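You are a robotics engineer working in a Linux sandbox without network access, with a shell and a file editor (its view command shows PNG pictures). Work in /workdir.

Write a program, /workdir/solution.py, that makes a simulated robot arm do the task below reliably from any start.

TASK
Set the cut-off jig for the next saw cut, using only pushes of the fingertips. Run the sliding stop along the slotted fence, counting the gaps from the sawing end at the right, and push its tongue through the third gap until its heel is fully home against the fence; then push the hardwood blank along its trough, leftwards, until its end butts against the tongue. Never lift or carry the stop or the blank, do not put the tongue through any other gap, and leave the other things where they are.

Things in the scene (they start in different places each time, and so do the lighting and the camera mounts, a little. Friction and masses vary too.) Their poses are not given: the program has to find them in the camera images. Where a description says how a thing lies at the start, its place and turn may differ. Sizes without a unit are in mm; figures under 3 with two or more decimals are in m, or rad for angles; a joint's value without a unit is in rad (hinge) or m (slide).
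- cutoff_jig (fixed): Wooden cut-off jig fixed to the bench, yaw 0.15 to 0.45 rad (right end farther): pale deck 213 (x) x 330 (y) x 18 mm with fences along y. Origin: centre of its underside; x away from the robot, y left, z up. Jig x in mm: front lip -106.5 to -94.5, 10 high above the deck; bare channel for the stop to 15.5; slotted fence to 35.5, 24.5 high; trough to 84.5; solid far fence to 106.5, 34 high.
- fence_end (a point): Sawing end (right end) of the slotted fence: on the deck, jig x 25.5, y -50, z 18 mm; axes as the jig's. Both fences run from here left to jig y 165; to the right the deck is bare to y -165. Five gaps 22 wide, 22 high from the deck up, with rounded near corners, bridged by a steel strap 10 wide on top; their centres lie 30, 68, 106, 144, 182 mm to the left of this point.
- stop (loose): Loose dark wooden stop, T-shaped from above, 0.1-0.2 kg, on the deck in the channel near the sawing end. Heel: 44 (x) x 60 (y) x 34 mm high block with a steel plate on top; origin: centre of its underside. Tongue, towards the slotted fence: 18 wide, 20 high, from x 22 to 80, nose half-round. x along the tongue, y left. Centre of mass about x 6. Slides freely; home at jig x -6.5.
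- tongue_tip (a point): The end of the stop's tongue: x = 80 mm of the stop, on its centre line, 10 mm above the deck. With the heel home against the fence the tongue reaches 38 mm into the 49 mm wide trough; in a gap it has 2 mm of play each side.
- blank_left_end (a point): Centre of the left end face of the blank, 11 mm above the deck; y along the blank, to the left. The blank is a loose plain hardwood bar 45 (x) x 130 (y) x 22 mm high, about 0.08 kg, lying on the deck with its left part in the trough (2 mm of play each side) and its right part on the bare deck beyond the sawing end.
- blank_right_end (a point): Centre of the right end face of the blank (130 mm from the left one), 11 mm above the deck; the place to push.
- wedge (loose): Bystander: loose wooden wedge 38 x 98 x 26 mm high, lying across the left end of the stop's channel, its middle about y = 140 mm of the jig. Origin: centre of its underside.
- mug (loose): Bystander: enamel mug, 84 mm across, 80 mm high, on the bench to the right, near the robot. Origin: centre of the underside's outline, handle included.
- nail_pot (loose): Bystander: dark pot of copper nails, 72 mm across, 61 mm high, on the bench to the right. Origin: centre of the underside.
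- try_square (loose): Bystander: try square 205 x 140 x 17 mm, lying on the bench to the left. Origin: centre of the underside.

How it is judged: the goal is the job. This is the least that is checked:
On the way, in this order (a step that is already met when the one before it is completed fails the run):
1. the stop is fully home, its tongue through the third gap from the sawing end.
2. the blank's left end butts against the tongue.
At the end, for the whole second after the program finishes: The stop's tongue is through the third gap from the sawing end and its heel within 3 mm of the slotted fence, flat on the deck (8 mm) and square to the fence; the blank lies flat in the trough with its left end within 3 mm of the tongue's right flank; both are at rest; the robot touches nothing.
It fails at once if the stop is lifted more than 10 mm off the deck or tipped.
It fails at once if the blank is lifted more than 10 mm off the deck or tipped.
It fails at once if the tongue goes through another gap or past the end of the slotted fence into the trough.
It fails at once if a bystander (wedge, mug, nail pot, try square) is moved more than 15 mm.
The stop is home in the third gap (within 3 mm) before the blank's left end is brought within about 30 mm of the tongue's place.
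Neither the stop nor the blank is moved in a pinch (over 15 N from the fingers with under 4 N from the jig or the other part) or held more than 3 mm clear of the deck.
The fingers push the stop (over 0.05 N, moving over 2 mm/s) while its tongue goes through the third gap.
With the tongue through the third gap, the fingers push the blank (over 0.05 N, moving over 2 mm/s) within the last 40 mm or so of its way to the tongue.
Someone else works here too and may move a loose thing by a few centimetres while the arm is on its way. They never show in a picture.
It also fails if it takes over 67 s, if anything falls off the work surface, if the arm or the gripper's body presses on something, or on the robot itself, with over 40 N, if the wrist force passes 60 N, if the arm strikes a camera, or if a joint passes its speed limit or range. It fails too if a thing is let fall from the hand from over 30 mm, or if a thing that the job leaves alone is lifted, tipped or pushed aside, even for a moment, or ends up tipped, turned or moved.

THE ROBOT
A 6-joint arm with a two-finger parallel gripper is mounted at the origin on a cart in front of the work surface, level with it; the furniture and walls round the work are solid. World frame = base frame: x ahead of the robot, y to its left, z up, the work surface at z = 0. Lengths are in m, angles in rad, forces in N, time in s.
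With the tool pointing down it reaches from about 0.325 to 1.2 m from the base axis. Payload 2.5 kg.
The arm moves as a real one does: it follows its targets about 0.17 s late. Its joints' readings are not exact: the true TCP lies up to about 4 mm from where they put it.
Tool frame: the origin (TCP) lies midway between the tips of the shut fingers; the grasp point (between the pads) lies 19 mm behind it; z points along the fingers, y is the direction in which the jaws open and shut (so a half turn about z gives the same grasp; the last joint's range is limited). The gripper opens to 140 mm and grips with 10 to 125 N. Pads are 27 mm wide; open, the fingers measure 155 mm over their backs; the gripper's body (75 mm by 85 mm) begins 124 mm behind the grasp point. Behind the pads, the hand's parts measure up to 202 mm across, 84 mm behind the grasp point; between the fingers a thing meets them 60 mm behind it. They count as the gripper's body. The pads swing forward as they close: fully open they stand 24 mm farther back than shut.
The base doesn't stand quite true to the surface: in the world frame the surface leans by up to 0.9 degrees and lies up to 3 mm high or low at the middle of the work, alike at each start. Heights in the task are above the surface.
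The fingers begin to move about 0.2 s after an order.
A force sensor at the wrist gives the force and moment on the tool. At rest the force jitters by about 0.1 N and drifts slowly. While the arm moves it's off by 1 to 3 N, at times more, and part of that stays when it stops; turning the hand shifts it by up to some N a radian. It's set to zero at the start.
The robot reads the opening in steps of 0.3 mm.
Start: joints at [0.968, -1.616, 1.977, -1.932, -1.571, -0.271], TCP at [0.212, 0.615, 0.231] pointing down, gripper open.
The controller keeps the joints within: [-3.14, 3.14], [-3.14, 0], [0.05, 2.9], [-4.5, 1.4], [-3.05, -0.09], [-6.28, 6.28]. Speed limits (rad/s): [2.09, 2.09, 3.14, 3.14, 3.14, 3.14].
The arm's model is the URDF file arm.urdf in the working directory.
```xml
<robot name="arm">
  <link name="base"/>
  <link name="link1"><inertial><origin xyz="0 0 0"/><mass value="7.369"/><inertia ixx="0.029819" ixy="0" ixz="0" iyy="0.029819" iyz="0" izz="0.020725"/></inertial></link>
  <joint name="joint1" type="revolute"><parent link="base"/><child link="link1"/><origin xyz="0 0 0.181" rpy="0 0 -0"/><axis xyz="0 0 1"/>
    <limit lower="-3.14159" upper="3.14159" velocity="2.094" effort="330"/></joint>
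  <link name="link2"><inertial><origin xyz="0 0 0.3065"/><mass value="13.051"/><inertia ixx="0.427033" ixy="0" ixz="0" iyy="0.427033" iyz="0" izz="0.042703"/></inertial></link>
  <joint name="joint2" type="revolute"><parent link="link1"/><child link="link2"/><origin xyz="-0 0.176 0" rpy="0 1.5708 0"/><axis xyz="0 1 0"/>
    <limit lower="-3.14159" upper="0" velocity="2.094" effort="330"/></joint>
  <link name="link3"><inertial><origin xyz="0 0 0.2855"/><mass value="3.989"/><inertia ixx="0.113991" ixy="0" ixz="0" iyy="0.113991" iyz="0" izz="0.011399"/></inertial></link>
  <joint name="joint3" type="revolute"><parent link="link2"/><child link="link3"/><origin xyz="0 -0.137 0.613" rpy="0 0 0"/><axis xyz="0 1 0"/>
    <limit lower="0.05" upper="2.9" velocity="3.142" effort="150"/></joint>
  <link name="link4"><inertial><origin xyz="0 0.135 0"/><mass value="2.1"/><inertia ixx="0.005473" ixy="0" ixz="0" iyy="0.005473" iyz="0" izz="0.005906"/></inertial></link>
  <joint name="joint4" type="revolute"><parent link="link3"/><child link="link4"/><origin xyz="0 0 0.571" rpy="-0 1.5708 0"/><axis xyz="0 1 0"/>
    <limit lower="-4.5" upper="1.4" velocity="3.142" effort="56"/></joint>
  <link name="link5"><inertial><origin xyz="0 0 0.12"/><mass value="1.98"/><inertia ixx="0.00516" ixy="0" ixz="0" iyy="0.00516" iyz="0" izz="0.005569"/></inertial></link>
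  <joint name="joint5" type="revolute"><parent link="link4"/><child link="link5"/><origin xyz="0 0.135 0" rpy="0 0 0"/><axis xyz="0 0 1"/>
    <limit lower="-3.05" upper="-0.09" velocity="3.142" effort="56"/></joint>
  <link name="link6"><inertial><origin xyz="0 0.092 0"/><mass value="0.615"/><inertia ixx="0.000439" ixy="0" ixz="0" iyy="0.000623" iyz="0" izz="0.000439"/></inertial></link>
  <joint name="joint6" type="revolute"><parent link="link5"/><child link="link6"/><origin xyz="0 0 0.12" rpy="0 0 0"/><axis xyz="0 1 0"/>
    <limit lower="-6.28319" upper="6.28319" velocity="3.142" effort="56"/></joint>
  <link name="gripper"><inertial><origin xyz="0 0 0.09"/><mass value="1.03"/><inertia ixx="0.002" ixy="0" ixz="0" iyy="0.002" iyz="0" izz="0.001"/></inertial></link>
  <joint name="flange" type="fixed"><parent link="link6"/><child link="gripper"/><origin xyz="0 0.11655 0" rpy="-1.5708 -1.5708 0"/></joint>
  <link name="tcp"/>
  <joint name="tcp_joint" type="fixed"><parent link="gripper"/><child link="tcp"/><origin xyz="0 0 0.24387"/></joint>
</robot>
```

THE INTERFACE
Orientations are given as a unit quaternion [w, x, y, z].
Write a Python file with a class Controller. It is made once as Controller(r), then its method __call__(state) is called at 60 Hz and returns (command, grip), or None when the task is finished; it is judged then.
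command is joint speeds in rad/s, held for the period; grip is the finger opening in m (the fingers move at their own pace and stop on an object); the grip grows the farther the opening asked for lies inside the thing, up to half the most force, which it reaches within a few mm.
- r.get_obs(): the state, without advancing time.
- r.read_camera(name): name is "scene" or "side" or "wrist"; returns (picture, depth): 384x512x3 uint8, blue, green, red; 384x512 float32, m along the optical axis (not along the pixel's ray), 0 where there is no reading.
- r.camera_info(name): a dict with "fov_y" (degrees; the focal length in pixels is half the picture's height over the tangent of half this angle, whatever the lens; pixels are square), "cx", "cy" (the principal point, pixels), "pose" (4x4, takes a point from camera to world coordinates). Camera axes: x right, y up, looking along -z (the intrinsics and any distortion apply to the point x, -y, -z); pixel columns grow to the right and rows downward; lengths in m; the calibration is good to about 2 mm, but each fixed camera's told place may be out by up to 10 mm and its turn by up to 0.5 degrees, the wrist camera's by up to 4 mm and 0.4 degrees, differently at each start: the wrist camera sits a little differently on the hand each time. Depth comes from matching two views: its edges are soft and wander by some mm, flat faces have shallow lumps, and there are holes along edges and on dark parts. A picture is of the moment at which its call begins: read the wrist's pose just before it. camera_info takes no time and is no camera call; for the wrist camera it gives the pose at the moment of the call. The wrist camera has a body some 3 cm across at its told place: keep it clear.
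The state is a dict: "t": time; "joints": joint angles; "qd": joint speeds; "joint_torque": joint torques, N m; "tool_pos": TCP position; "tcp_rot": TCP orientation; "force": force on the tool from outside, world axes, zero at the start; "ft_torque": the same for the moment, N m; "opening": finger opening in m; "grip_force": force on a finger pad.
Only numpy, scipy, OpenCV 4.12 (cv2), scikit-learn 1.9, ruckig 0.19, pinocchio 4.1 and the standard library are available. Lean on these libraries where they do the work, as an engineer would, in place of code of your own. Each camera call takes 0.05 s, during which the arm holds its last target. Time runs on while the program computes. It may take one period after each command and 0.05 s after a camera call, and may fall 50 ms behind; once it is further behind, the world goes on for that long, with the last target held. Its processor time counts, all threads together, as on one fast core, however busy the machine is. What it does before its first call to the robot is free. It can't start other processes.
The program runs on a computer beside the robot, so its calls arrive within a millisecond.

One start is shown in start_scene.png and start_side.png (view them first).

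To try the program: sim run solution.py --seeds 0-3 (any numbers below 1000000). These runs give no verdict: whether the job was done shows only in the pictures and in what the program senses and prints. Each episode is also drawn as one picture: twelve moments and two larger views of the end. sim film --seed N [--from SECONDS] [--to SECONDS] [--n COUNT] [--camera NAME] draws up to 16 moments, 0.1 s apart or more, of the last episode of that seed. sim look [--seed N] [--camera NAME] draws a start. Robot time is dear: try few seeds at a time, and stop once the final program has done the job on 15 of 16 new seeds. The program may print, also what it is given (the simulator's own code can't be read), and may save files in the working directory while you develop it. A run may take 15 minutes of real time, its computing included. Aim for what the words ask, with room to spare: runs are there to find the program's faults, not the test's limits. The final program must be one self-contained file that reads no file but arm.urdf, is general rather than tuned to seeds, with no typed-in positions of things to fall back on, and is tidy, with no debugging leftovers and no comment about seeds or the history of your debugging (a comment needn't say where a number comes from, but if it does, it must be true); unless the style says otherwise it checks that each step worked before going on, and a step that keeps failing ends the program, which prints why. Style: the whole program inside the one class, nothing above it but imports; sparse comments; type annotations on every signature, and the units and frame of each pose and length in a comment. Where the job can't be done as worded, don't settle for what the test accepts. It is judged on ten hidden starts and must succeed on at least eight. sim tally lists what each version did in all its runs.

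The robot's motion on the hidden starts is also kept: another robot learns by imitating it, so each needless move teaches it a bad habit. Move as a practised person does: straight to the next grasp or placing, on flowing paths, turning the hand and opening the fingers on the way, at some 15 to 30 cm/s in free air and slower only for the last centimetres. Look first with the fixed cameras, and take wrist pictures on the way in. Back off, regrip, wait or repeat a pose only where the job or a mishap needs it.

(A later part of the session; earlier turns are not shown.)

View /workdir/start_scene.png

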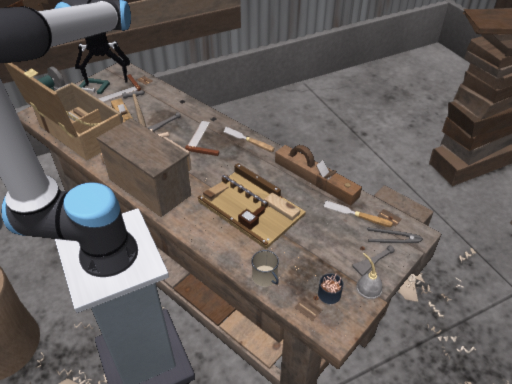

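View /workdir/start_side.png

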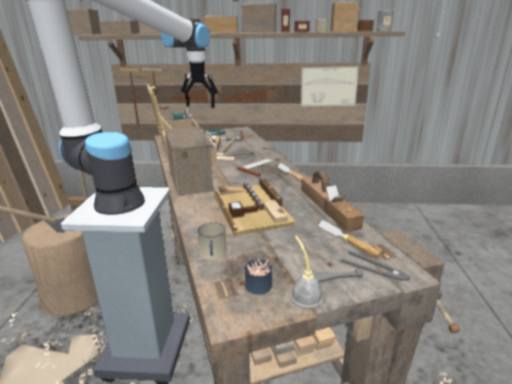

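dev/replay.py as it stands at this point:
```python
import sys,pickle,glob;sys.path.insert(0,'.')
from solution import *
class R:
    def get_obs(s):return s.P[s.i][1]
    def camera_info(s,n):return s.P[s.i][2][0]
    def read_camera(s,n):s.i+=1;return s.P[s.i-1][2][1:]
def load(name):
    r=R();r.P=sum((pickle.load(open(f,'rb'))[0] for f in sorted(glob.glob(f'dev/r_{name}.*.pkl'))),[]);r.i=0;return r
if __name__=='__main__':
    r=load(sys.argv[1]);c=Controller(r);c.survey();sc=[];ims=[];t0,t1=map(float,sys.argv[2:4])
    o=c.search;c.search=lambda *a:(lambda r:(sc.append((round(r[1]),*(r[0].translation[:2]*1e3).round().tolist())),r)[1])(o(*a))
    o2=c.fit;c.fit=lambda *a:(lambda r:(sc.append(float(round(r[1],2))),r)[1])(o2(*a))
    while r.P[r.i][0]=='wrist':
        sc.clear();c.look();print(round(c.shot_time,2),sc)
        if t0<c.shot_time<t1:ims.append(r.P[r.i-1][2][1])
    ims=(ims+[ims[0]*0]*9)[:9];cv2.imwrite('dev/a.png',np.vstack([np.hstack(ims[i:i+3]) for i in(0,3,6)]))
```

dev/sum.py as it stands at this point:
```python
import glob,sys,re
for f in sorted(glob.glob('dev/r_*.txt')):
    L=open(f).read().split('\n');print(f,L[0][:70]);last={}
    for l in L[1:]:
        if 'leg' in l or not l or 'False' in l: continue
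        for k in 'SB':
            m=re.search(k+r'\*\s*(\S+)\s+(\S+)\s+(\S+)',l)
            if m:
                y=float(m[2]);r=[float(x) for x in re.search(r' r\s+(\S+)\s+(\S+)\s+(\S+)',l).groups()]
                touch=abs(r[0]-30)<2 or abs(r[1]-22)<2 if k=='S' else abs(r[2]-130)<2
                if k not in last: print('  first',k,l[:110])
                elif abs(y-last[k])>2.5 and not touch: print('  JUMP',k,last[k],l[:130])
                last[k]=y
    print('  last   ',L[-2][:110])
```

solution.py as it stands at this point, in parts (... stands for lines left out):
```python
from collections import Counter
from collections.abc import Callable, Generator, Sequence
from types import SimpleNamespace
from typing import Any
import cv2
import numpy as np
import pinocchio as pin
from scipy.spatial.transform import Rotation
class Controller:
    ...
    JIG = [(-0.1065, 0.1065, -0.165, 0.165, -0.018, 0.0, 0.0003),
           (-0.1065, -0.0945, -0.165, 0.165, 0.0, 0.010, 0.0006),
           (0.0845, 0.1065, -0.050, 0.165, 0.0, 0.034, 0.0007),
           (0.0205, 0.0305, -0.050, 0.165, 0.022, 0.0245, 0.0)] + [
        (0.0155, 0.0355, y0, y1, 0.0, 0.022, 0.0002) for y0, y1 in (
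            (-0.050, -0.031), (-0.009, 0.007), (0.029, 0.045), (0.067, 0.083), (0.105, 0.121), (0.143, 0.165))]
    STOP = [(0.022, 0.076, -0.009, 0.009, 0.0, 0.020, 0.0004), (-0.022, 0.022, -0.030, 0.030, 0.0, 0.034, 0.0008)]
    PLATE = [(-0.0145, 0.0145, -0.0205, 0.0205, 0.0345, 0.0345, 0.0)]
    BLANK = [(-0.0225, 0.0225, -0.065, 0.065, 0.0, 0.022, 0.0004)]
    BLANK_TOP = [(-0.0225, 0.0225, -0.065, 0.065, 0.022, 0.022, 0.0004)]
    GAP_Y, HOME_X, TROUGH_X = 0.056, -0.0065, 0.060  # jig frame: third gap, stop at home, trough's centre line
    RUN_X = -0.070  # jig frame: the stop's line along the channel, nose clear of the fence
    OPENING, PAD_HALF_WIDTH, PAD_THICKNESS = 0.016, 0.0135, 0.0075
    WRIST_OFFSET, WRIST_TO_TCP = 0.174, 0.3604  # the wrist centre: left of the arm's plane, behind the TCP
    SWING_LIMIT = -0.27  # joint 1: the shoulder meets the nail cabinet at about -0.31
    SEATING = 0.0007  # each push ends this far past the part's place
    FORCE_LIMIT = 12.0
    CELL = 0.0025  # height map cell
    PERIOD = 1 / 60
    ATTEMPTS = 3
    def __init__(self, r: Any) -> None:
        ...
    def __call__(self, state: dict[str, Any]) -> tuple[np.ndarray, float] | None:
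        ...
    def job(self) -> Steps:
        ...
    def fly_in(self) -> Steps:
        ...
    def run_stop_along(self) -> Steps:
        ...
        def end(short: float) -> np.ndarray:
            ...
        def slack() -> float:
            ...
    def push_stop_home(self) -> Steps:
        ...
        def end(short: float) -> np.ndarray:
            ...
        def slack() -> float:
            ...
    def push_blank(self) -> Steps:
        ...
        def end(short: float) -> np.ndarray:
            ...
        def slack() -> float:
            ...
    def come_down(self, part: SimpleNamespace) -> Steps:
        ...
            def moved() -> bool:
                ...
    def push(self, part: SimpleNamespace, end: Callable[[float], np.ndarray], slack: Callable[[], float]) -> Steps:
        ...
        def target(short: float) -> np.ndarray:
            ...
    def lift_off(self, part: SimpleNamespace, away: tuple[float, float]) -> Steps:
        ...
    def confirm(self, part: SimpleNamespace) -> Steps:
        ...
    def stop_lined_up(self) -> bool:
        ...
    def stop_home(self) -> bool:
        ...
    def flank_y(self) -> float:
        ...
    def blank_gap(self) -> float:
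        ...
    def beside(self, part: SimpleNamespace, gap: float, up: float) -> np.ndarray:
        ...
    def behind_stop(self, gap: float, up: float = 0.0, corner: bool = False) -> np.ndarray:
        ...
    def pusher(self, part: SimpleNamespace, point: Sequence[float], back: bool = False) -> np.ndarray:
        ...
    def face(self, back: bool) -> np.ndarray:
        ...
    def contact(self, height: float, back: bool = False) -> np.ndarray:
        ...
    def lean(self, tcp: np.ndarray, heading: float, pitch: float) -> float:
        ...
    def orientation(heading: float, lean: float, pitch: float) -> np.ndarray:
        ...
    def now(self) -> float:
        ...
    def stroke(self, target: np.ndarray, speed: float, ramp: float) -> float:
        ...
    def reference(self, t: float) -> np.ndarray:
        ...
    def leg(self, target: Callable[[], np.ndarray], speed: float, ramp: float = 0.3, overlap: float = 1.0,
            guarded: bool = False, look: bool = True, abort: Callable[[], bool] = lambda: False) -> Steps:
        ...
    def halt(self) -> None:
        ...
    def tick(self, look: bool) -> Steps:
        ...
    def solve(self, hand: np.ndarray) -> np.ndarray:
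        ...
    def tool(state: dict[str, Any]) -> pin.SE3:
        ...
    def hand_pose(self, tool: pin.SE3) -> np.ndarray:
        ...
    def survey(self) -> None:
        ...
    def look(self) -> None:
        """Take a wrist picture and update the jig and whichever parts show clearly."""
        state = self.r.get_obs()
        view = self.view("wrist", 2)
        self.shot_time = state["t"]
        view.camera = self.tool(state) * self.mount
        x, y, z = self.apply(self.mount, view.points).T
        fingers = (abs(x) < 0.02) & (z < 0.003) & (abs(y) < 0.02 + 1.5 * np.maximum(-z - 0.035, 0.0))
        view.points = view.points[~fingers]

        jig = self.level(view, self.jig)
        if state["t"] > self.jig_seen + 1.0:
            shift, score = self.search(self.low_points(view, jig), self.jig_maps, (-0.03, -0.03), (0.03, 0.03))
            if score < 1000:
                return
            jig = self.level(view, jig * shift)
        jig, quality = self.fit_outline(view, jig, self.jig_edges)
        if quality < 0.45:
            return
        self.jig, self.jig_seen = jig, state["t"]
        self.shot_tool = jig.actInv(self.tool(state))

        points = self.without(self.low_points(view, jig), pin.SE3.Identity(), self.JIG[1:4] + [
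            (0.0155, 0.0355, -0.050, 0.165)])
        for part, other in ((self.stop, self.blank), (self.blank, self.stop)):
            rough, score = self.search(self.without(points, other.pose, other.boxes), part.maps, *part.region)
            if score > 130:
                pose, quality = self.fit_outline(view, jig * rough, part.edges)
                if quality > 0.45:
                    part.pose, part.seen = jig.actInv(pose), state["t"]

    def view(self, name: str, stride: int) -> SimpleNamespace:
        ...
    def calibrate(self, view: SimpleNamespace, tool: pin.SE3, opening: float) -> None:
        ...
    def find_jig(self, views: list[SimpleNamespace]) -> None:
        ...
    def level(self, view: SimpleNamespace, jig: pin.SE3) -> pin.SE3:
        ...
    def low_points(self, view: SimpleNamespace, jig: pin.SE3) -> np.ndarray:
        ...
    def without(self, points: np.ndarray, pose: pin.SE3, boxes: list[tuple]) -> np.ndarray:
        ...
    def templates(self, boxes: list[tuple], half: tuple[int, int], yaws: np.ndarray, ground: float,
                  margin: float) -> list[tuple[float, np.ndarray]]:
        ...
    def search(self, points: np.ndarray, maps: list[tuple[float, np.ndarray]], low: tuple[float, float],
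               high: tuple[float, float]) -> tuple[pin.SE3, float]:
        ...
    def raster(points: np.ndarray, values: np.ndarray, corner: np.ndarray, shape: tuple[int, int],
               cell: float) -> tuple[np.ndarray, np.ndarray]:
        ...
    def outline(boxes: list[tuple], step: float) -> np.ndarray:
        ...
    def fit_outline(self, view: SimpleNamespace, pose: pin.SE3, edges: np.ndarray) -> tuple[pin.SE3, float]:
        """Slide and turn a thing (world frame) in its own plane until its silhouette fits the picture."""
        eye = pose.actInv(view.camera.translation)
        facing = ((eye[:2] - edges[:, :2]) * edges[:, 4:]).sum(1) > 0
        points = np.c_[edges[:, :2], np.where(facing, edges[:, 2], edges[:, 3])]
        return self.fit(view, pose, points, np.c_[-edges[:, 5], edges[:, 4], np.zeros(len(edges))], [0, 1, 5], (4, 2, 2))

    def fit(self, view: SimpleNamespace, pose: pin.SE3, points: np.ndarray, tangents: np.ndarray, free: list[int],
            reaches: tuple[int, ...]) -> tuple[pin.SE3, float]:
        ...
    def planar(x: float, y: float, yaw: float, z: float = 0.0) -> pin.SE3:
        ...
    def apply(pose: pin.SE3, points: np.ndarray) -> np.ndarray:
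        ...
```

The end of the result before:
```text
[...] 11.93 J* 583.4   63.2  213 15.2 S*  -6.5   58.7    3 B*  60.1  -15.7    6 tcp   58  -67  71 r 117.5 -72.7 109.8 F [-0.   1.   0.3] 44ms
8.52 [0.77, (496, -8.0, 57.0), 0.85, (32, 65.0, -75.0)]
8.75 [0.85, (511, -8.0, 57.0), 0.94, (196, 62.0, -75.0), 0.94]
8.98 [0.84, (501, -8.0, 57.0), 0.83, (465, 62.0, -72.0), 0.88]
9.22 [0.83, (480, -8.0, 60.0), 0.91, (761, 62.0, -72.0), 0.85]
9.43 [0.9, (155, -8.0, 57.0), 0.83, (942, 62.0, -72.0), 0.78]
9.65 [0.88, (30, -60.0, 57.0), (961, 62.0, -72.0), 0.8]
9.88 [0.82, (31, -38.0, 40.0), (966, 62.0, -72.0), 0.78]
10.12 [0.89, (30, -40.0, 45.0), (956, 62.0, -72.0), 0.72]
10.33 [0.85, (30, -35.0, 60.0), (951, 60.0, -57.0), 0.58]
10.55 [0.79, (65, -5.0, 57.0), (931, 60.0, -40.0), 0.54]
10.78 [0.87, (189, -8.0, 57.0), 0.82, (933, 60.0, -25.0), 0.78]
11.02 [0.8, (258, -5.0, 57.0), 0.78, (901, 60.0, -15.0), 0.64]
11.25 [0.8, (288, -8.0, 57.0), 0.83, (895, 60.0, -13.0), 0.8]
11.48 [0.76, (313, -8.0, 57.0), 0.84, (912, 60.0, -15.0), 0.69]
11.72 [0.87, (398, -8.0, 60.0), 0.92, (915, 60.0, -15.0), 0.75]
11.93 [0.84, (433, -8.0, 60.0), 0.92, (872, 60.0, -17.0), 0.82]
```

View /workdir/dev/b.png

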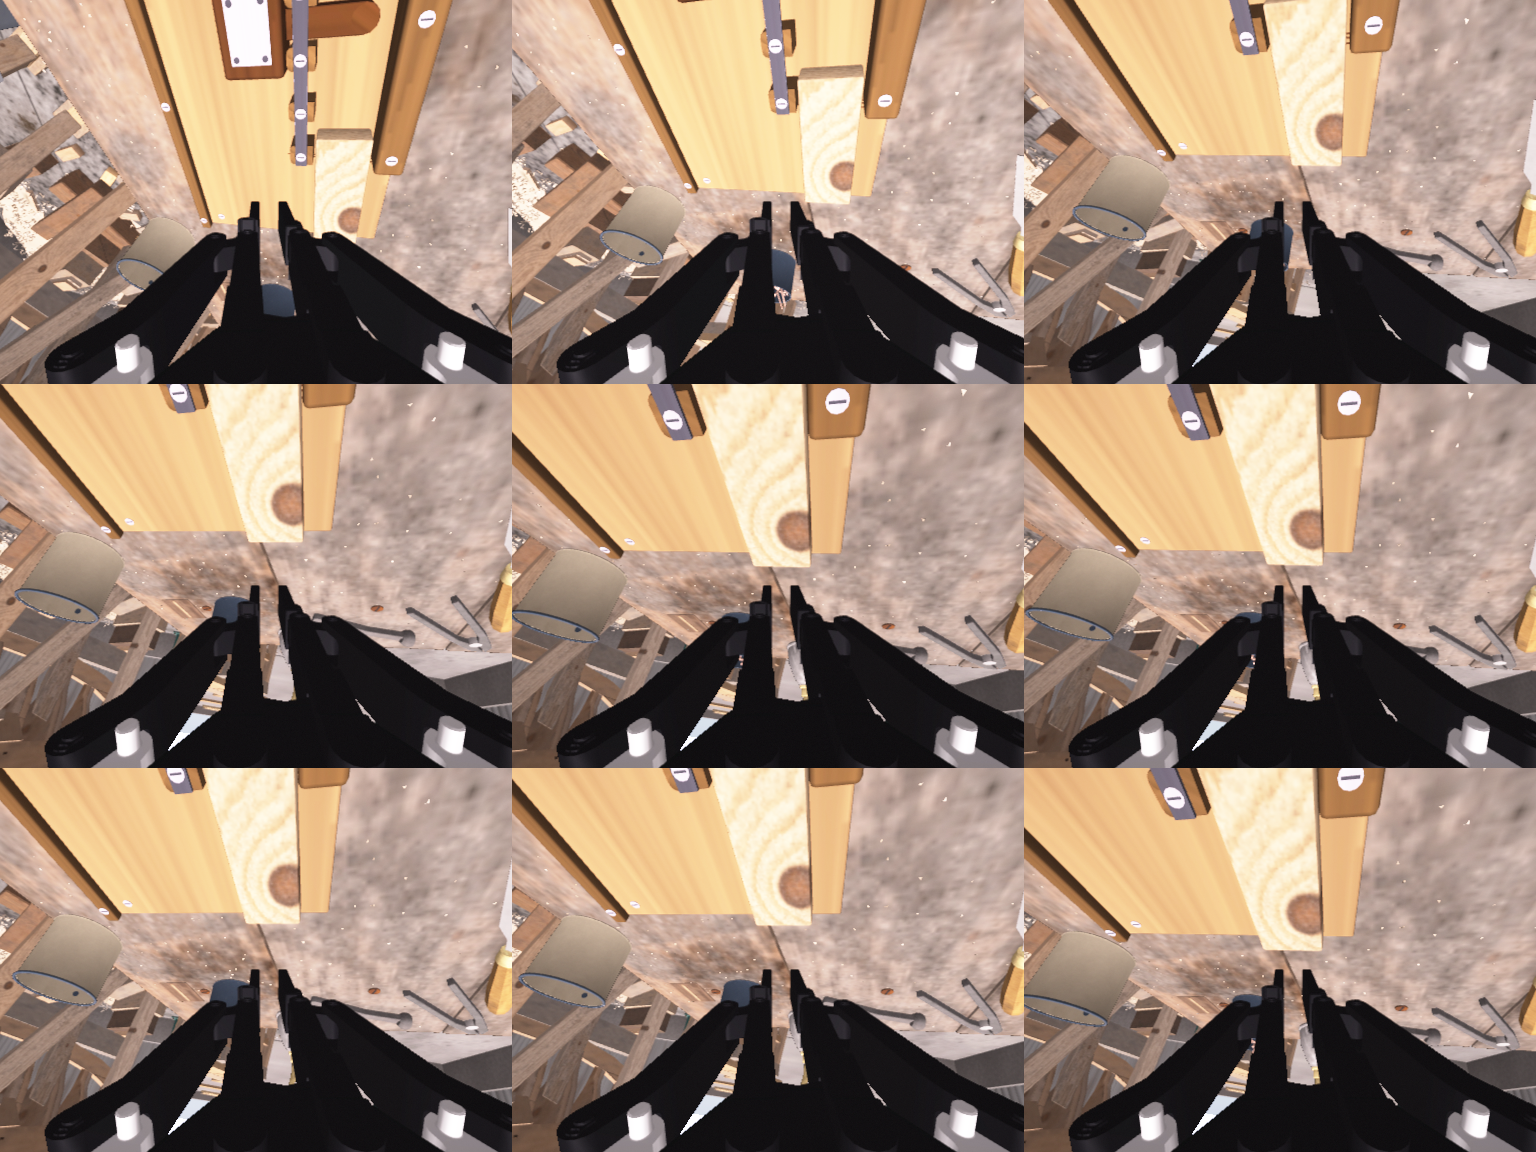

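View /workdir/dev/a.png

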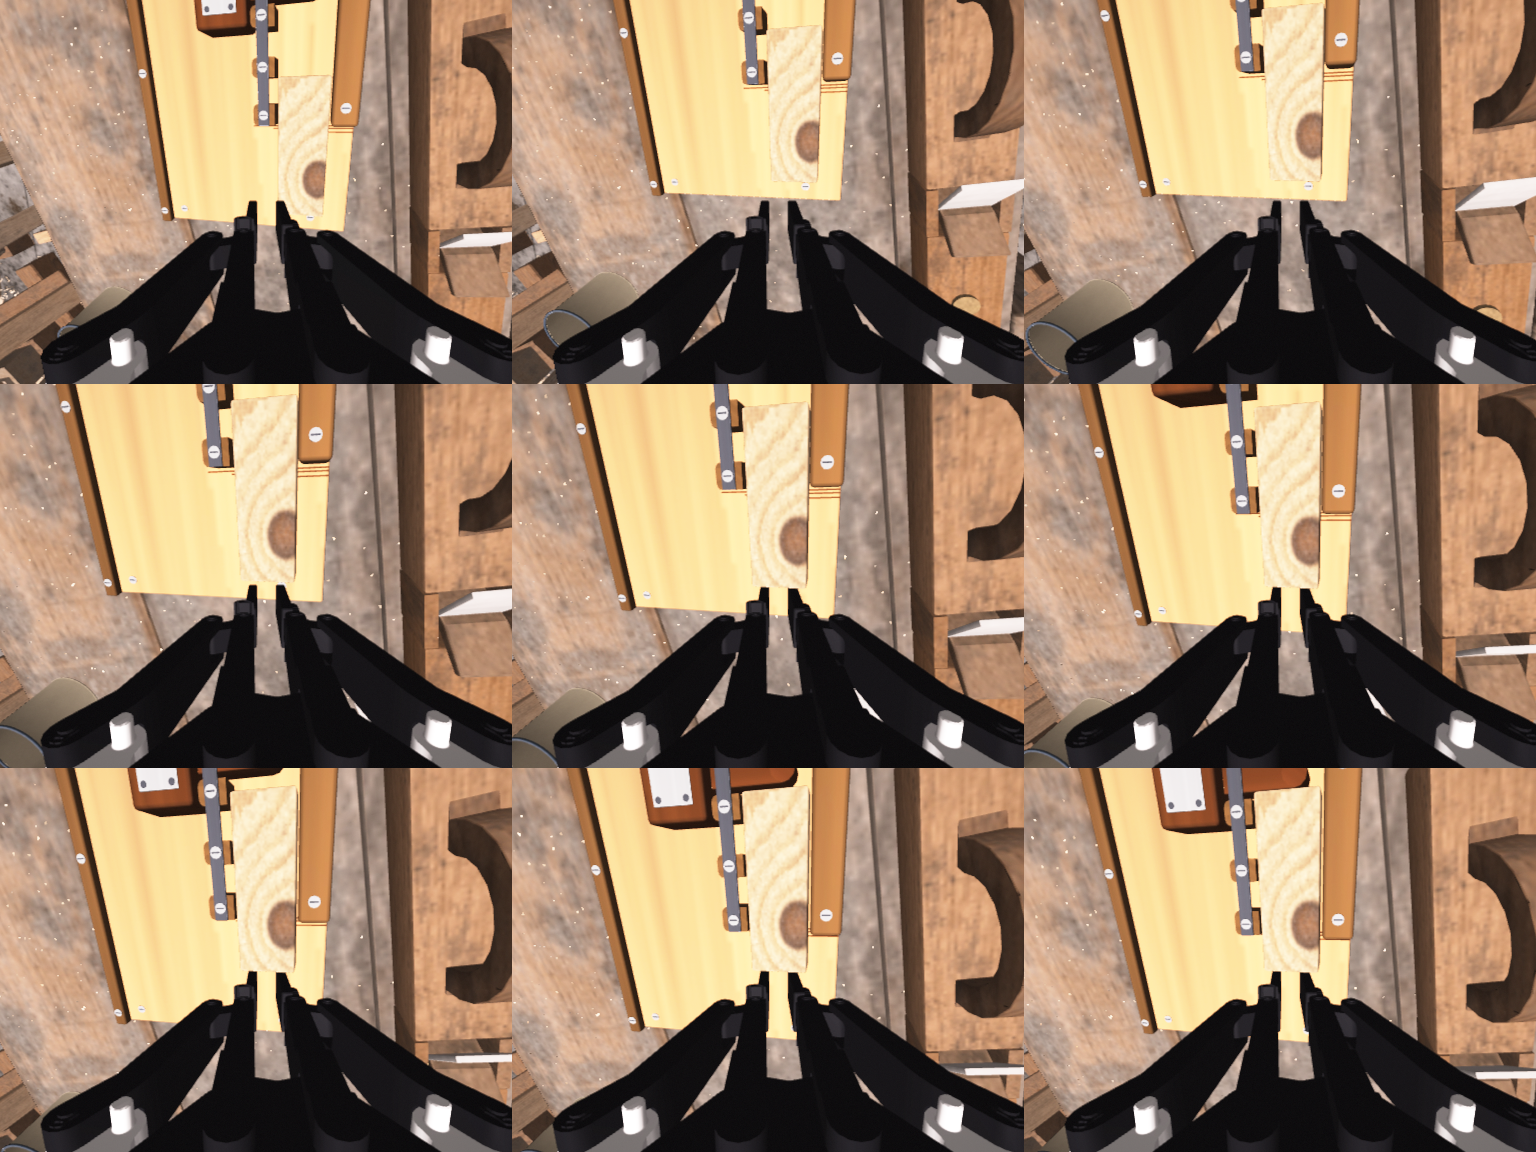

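```bash
cd /workdir; cat > dev/t5.py <<'E'
import sys;sys.path.insert(0,'dev')
from replay import *
r=load('577_572');o=[]
for n,st,(i,im,d) in r.P:
    if n=='wrist' and 10<st['t']<11.4:
        h=cv2.applyColorMap(np.clip((d-.18)/.07*255,0,255).astype('u1'),cv2.COLORMAP_JET)
        o.append(cv2.resize(np.vstack([im[:50,225:305],im[175:225,225:305],h[:50,225:305],h[175:225,225:305]]),None,fx=4,fy=4,interpolation=cv2.INTER_NEAREST))
cv2.imwrite('dev/a.png',np.hstack(o))
log=pickle.load(open('dev/r_577_572.0.pkl','rb'))[1]
for st,q,f in log:
    if 7.8<st['t']<8.3:print(round(st['t'],2),st['force'].round(1),st['opening'])
E
python3 dev/t5.py
```

View /workdir/dev/a.png

```text
7.82 [-0.3  0.6  0.4] 0.016017
7.88 [-0.9  0.7  1.2] 0.016017
7.9 [-0.7  0.5  0.7] 0.016017
7.92 [-0.8  0.3  1.1] 0.016017
7.93 [-0.8  0.3  0.7] 0.016017
7.95 [-2.6  0.4  1.5] 0.016017
7.97 [-3.7  0.5  2.4] 0.016017
7.98 [-4.5  0.   2.7] 0.016017
8.0 [-5.1 -0.2  3.6] 0.016017
8.02 [-5.4 -0.2  3.9] 0.016017
8.03 [-5.4 -0.6  3.4] 0.016017
8.05 [-5.6 -0.4  2.8] 0.016017
8.12 [-1.1  0.5 -1.5] 0.016017
8.13 [-0.5  1.   0.2] 0.016017
8.15 [-0.4  0.8 -0.5] 0.016017
8.17 [-0.4  0.6 -2.1] 0.016017
8.18 [-0.1  0.6 -2. ] 0.016017
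8.2 [ 0.1  0.8 -1.9] 0.016017
8.22 [ 0.3  0.8 -1.2] 0.016017
8.23 [ 1.3  0.4 -1.5] 0.016017
8.25 [ 0.1 -0.5 -1.2] 0.016017
8.27 [ 0.5 -0.  -0.6] 0.016017
8.28 [ 0.4 -0.2 -1. ] 0.016017
```

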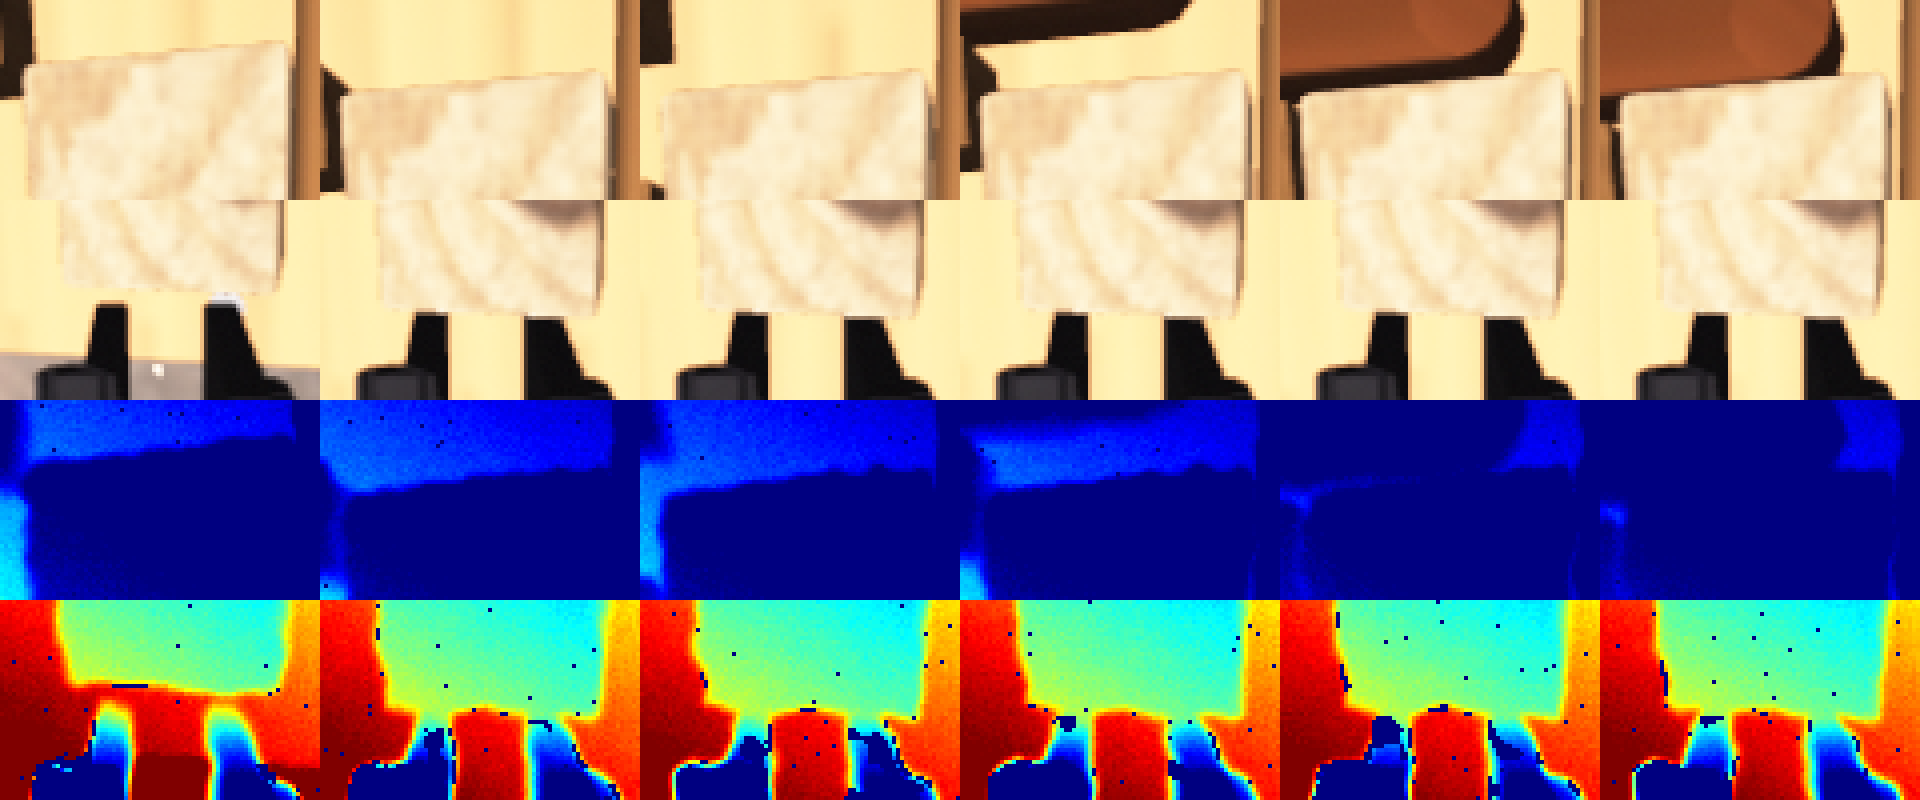

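```bash
cd /workdir; python3 - <<'E'
s=open('solution.py').read()
old=s[s.index("        points = self.without(self.low_points(view, jig), pin.SE3"):s.index("        for part, other in")]
s=s.replace(old,'''        # A ray that gets down to the deck shows empty space where it passes just under the parts' tops.
        points, eye = self.low_points(view, jig), jig.actInv(view.camera.translation)
        low = points[:, 2] < 0.012
        points[low] += (eye - points[low]) * (0.019 - points[low, 2:]) / (eye[2] - points[low, 2:])
        points[low, 2] = 0.0
        points = self.without(points, pin.SE3.Identity(), self.JIG[1:3] + [(0.0155, 0.0355, -0.050, 0.165)])
''')
s=s.replace("fingers = (abs(x) < 0.02) & (z < 0.003) & (abs(y) < 0.02 + 1.5","fingers = (abs(x) < 0.015) & (z < 0.003) & (abs(y) < 0.018 + 1.5")
s=s.replace("[0, 1, 5], (4, 2, 2))","[0, 1, 5], (5, 3, 2))")
open('solution.py','w').write(s)
E
cat > dev/t6.py <<'E'
import sys;sys.path.insert(0,'dev')
from replay import *
for f in sorted(glob.glob('dev/r_*.txt')):
    r=load(f[6:-4]);c=Controller(r);c.survey();S=[];B=[];sc=[]
    o=c.search;c.search=lambda *a:(lambda r:(sc.append(r[0].translation[1]*1e3),r)[1])(o(*a))
    while r.P[r.i][0]=='wrist':
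        c.look();t=c.shot_time
        if c.stop.seen==t:S.append('%.1f,%.1f'%tuple(c.stop.pose.translation[:2]*1e3))
        if c.blank.seen==t:
            y=c.blank.pose.translation[1]*1e3;k=y-65-c.contact(.022)[1]*1e3
            B.append('%.1f'%y+('[%.1f]'%k if abs(k)<7 else '')+('{%.0f}'%(sc[-1]-y) if abs(sc[-1]-y)>2.5 else ''))
    print(f,'\n S',*S,'\n B',*B)
E
OMP_NUM_THREADS=1 python3 dev/t6.py
```

```text
dev/r_482_427.txt 
 S -68.6,-45.0 -68.4,-46.2 -68.4,-46.5 -68.5,-46.7 -68.6,-46.4 -68.3,-46.3 -68.4,-45.5 -68.4,-27.5 -68.5,-9.5 -68.5,8.7 -68.5,26.9 -68.4,43.9 -68.4,53.4 -68.3,57.1 -68.4,57.2 -68.6,56.9 -68.2,56.6 -68.2,56.5 -68.2,56.7 -53.8,57.7 -34.4,57.4 -17.8,57.4 -9.0,57.1 -6.0,57.2 -6.5,57.0 -6.3,57.4 -6.5,57.6 -6.4,56.7 -6.2,56.3 -6.2,55.9 -6.3,56.1 -6.1,56.3 -6.3,56.2 -6.5,56.3 -6.5,56.3 -6.5,56.5 
 B -72.3{7} -72.0{4} -72.0 -73.7 -73.7{4} -74.1 -74.0[-7.0] -73.7 -73.3 -73.3 -73.4{3} -73.5{3} -73.6{4} -73.3{3} -73.2{6} -73.2{3} -73.3{3} -73.2{6} -73.1{6} -72.8{5} -72.7{5} -73.5{3} -74.2{4} -73.6[-3.6] -78.5{3} -76.4 -73.4 -71.2[-0.5] -53.0[-0.4] -35.4[-0.2] -24.0[-0.2] -18.7[-0.2] -17.2[-0.1] -17.0 -17.0 -17.0
dev/r_507_437.txt 
 S -68.9,-34.4 -69.0,-34.0 -68.9,-34.0 -68.9,-34.0 -68.9,-34.0 -69.1,-34.0 -69.0,-32.9 -68.5,-14.9 -68.4,3.1 -68.4,21.4 -68.3,38.9 -68.3,49.8 -68.4,55.3 -68.5,56.8 -68.4,56.7 -68.1,56.9 -68.3,56.7 -68.1,56.3 -68.5,56.3 -52.8,57.2 -34.1,57.4 -17.4,57.3 -8.7,57.2 -6.6,57.3 -6.9,57.5 -6.9,57.6 -6.8,57.8 -6.8,57.9 -6.6,57.8 
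 B -89.9{5} -90.2{5} -89.9{5} -89.8 -89.8 -89.8 -89.6 -89.8{5} -89.8{5} -89.7{5} -89.8{5} -89.8{5} -89.9{5} -90.1{5} -90.0{5} -89.8{5} -82.9 -89.8{7} -89.9{5} -89.8{5} -89.5 -89.8 -90.1 -89.9{-3} -89.9{-3} -90.1 -90.2 -90.0 -90.0{-3} -90.1 -89.9{-3} -90.1{-5}
dev/r_547_397.txt 
 S -69.9,-47.1 -69.7,-47.0 -69.7,-46.9 -69.6,-46.9 -69.7,-47.0 -69.6,-46.9 -69.7,-46.1 -69.2,-28.4 -69.2,-10.4 -68.8,7.8 -68.5,25.9 -68.2,42.8 -68.2,52.3 -68.1,56.4 -68.1,56.6 -68.2,56.6 -68.0,56.6 -67.8,56.5 -67.8,56.5 -52.4,57.2 -35.0,57.1 -18.1,57.2 -9.3,57.1 -6.7,57.2 -6.9,57.4 -6.7,57.5 -6.7,57.6 -6.8,57.8 -6.5,57.5 -6.2,57.6 -5.8,57.6 -6.2,57.8 -6.1,57.8 -6.1,57.8 -6.3,57.7 
 B -70.8{6} -71.1{4} -71.6 -71.3 -71.1{4} -71.0[-0.8] -70.5[1.6] -70.7 -70.7 -70.7{3} -70.8{3} -70.6{6} -70.8{6} -70.8{6} -70.9{6} -70.9{6} -70.8{6} -70.8{6} -71.0{6} -70.8{6} -70.9{3} -70.7{3} -70.8{3} -70.7[-0.8] -75.3{3} -73.5 -71.0{-4} -70.9 -74.2 -72.7 -71.9{-3} -74.0 -74.8 -73.4 -71.0{-4} -70.7 -70.6[4.1] -58.3[0.0] -40.6[0.0] -25.6[0.1] -18.2[0.1] -16.0[0.1] -15.7 -15.9 -15.9[-2.6]
dev/r_552_482.txt 
 S -70.1,-45.9 -70.0,-45.6 -70.0,-46.3 -70.0,-46.5 -70.0,-46.6 -70.0,-46.4 -69.9,-44.7 -69.8,-27.0 -69.7,-8.4 -69.7,10.5 -69.6,29.0 -69.4,44.9 -69.4,53.5 -69.5,56.7 -69.6,56.8 -69.8,56.8 -69.8,56.7 -69.7,56.5 -69.6,56.4 -54.8,57.2 -36.4,57.1 -19.5,57.0 -10.1,57.1 -6.5,57.2 -6.5,57.2 -6.6,57.3 -6.6,57.6 -6.5,56.9 -6.3,56.8 -6.0,56.9 -6.5,56.2 -6.4,56.5 -6.5,56.3 -6.5,56.7 -6.5,56.4 -6.4,56.5 
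 B -49.6 -50.1{3} -49.5 -50.1 -50.5 -50.4[-3.9] -50.3 -49.9 -49.9 -50.0 -49.9 -49.8 -49.9 -49.9 -49.8 -49.9 -49.9 -49.7{5} -49.5 -50.2{3} -50.2 -50.2 -49.5 -49.6 -49.8[2.5] -35.9[-0.3] -24.8[-0.2] -19.0[-0.5] -17.8[-0.2] -17.6 -17.7[-1.7] -17.6
dev/r_577_572.txt 
 S -70.6,-21.9 -76.8,-22.7 -70.5,-22.2 -70.7,-21.6 -70.7,-21.3 -70.5,-21.5 -70.6,-21.6 -70.2,-19.6 -69.6,-1.1 -69.6,17.7 -69.7,35.9 -69.7,48.4 -69.7,55.0 -69.8,56.9 -69.7,56.7 -69.8,56.9 -69.7,56.9 -69.6,56.6 -69.9,56.4 -54.0,57.0 -35.8,57.2 -18.9,57.2 -9.4,57.2 -6.9,57.2 -7.1,57.3 -7.0,57.4 -7.0,57.5 -6.9,58.0 -6.7,58.0 -6.5,58.4 -6.6,58.1 -6.6,58.2 -6.8,58.0 -6.8,58.0 -6.6,58.2 -6.5,58.7 
 B -74.6 -74.6 -74.1 -73.7 -73.6 -73.8 -73.9 -74.0 -66.9{-3} -74.4 -74.8 -74.7{5} -74.6{5} -74.6{5} -74.4{4} -74.8{5} -74.1 -73.7 -73.1 -73.4 -73.6 -73.3[5.1] -62.0[0.3] -44.4[0.3] -27.3[0.2] -18.2[0.2] -15.3[-0.0] -15.6[2.4] -15.9[1.0] -15.7
```

```bash
cd /workdir; sed -i 's/low = points\[:, 2\] < 0.012/low = points[:, 2] < 0.016/; s/(0.019 - points\[low/(0.018 - points[low/' solution.py; OMP_NUM_THREADS=1 python3 dev/t6.py | grep -v '^ S'; sed -i 's/\[0, 1, 5\], (5, 3, 2))/[0, 1, 5], (4, 2, 2))/' solution.py; OMP_NUM_THREADS=1 python3 dev/t6.py
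```

```text
dev/r_482_427.txt 
 B -72.3{5} -72.0 -72.0 -73.7 -73.7 -74.1 -74.0[-7.0] -73.6 -73.3 -73.3 -73.4 -73.5 -73.6 -73.3 -73.2{3} -73.2{3} -73.3{3} -73.2{3} -73.1{3} -72.8{3} -72.7{3} -73.5{3} -74.1 -73.6[-3.6] -78.5{3} -76.4 -73.4 -71.2[-0.5] -53.0[-0.4] -35.4[-0.2] -24.0[-0.2] -18.7[-0.2] -17.2[-0.1] -17.0 -17.0 -17.0
dev/r_507_437.txt 
 B -89.9 -90.2{3} -89.9 -89.8 -89.8 -89.8 -89.6 -89.8 -89.8 -89.7 -89.8 -89.8 -89.9 -90.1{3} -90.0{3} -89.8 -89.9 -89.8 -89.9 -89.8 -89.5 -89.8 -90.1 -89.9{-3} -89.9{-3} -90.1 -90.2 -90.0 -90.0{-5} -90.1 -89.9{-3} -90.1
dev/r_547_397.txt 
 B -70.8 -71.1 -71.6 -71.3 -71.1 -71.0[-0.8] -70.5[1.6]{3} -70.7 -70.7 -70.7 -70.8{3} -70.7{3} -70.8{3} -70.8{3} -70.9{3} -70.9{3} -70.8{3} -70.8{3} -71.0{3} -70.8{3} -70.9{3} -70.7 -70.8 -70.7[-0.8] -75.3 -73.5 -71.0{-4} -70.9{-4} -74.2 -72.7 -71.9{-3} -74.0 -74.8 -73.4 -71.0{-4} -70.7 -70.6[4.1] -58.3[0.0] -40.6[0.0] -25.6[0.1] -18.2[0.1] -16.0[0.1] -15.7 -15.9 -15.9[-2.6]
dev/r_552_482.txt 
 B -49.6 -50.1{3} -49.5 -50.1 -50.5 -50.4[-3.9] -50.3 -49.9 -49.9 -50.0 -49.9 -49.8 -49.9 -49.9 -49.8 -49.9 -49.9 -49.8 -49.7 -49.5 -50.2{3} -50.2 -50.2 -49.5 -49.6 -49.8[2.5] -35.9[-0.2] -24.8[-0.2] -19.0[-0.5] -17.8[-0.2] -17.6 -17.7[-1.7] -17.6
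dev/r_577_572.txt 
 B -74.6 -74.6 -74.1 -73.7 -73.6 -73.8 -73.9 -74.0 -74.1 -74.4 -74.8 -74.7 -74.6 -74.6 -74.4 -74.8 -74.1 -73.7 -73.1 -73.4 -73.6 -73.3[5.1] -62.0[0.3] -44.4[0.3] -27.3[0.2] -18.2[0.2] -15.3[-0.0] -15.6[2.4] -15.9[1.0] -15.7
dev/r_482_427.txt 
 S -69.1,-44.9 -68.6,-45.0 -68.4,-46.1 -68.4,-46.5 -68.6,-46.6 -68.6,-46.4 -68.4,-46.4 -68.4,-45.6 -68.5,-27.5 -68.5,-9.5 -68.5,8.7 -68.4,26.9 -68.4,43.9 -68.4,53.4 -68.3,57.1 -68.4,57.2 -68.6,56.9 -68.1,56.6 -68.1,56.5 -68.1,56.7 -53.8,57.6 -34.4,57.4 -17.8,57.4 -8.9,57.1 -6.0,57.1 -6.5,57.0 -6.4,57.4 -6.5,57.6 -6.4,56.7 -6.2,56.3 -6.3,56.1 -6.1,56.2 -6.3,56.1 -6.5,56.3 -6.5,56.2 -6.5,56.5 
 B -72.3{5} -72.0 -72.0 -73.7 -73.7 -74.1 -74.1 -73.8 -73.4 -73.3 -73.4 -73.5 -73.6 -73.3 -73.2{3} -73.2{3} -73.2{3} -73.2{3} -73.1{3} -72.8{3} -72.7{3} -73.4{3} -74.1 -73.6[-3.5] -78.5{3} -76.5 -73.4 -71.2[-0.5] -53.0[-0.4] -35.4[-0.2] -24.0[-0.2] -18.8[-0.2] -17.2[-0.1] -17.0 -17.0 -17.0
dev/r_507_437.txt 
 S -68.9,-34.5 -69.0,-34.0 -68.9,-34.0 -68.9,-34.0 -68.9,-33.9 -69.1,-34.0 -69.0,-32.9 -68.5,-14.9 -68.4,3.1 -68.4,21.3 -68.3,38.9 -68.3,49.8 -68.4,55.3 -68.5,56.9 -68.4,56.7 -68.0,56.9 -68.4,56.7 -68.1,56.3 -68.4,56.3 -52.8,57.2 -34.1,57.4 -17.5,57.3 -8.8,57.2 -6.8,57.4 -7.0,57.5 -6.9,57.6 -6.8,57.8 -6.8,57.9 -6.6,57.8 
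 B -89.9 -90.2{3} -89.8 -89.8 -89.8 -89.8 -89.6 -89.8 -89.8 -89.7 -89.8 -89.8 -89.9 -90.1{3} -90.0 -89.8 -89.8 -89.8 -89.9 -89.8 -89.5 -89.8 -90.1 -89.9{-3} -89.9{-3} -90.1 -90.2 -90.0 -90.0{-5} -90.1 -89.9{-3} -90.1
dev/r_547_397.txt 
 S -69.8,-47.1 -69.9,-47.2 -69.7,-47.0 -69.7,-46.9 -69.6,-46.9 -69.7,-46.9 -69.6,-46.9 -69.7,-46.1 -69.2,-28.4 -69.2,-10.4 -68.8,7.8 -68.5,25.9 -68.2,42.8 -68.2,52.2 -68.1,56.4 -68.1,56.6 -68.2,56.6 -68.0,56.6 -67.8,56.4 -67.7,56.5 -52.4,57.2 -35.0,57.2 -18.1,57.2 -9.3,57.1 -6.7,57.2 -6.9,57.4 -6.8,57.5 -6.8,57.6 -6.8,57.8 -6.5,57.5 -6.2,57.6 -6.1,57.6 -6.2,57.7 -6.1,57.7 -6.1,57.8 -6.3,57.7 
 B -70.7 -71.1 -71.6 -71.3 -71.1 -71.0[-0.8] -70.5[1.6]{3} -70.7 -70.7 -70.7 -70.8{3} -70.7{3} -70.8{3} -70.8{3} -70.9{3} -70.9{3} -70.8{3} -70.8{3} -71.0{3} -70.8{3} -70.9{3} -70.7 -70.8 -70.7[-0.8] -75.3 -73.5 -71.0{-4} -70.9{-4} -74.2 -72.7 -71.9{-3} -74.0 -74.8 -73.4 -71.0{-4} -70.7 -70.6[4.0] -58.3[0.0] -40.6[0.0] -25.6[0.1] -18.2[0.1] -16.1[0.1] -15.8 -15.9 -15.9[-2.6]
dev/r_552_482.txt 
 S -70.1,-45.9 -70.0,-45.6 -69.9,-46.3 -70.0,-46.5 -70.0,-46.6 -70.0,-46.4 -69.9,-44.7 -69.8,-27.0 -69.7,-8.4 -69.7,10.5 -69.6,29.0 -69.4,44.8 -69.4,53.5 -69.5,56.7 -69.6,56.8 -69.8,56.8 -69.9,56.7 -69.8,56.5 -69.7,56.5 -54.8,57.2 -36.4,57.1 -19.5,57.0 -10.1,57.1 -6.5,57.2 -6.6,57.2 -6.6,57.3 -6.6,57.6 -6.5,56.9 -6.3,56.8 -6.0,56.9 -6.5,56.3 -6.4,56.3 -6.6,56.3 -6.4,56.8 -6.5,56.4 -6.4,56.5 
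 B -49.6 -50.1{3} -49.5 -50.1 -50.5 -50.5[-4.0] -50.4 -49.9 -49.8 -50.0 -49.9 -49.8 -49.9 -49.9 -49.8 -49.9 -49.9 -49.9 -49.7 -49.5 -50.2{3} -50.2 -50.2 -49.5 -49.6 -49.8[2.4] -35.9[-0.2] -24.8[-0.2] -18.9[-0.5] -17.7[-0.2] -17.7 -17.7[-1.7] -17.6
dev/r_577_572.txt 
 S -70.6,-21.8 -70.5,-22.2 -70.7,-21.6 -70.7,-21.3 -70.5,-21.5 -70.6,-21.5 -70.2,-19.6 -69.6,-1.1 -69.6,17.7 -69.7,35.9 -69.7,48.4 -69.7,55.0 -69.8,56.9 -69.7,56.7 -69.8,56.9 -69.8,56.9 -69.7,56.5 -69.9,56.4 -54.0,57.0 -35.8,57.2 -18.9,57.2 -9.4,57.3 -6.9,57.2 -7.1,57.3 -7.1,57.4 -7.0,57.6 -6.9,57.9 -6.7,58.1 -6.5,58.4 -6.7,58.0 -6.7,58.0 -6.8,57.9 -6.8,58.0 -6.6,58.2 -6.5,58.7 
 B -74.6 -74.6 -74.1 -73.7 -73.6 -73.8 -73.9 -74.0 -74.1 -74.4 -74.8 -74.7 -74.6 -74.6 -74.4 -74.8 -74.1 -73.7 -73.1 -73.3 -73.6 -73.3[5.1] -62.0[0.4] -44.4[0.3] -27.3[0.3] -18.2[0.2] -15.3[0.0] -15.6[2.4] -15.9[0.9] -15.7
```

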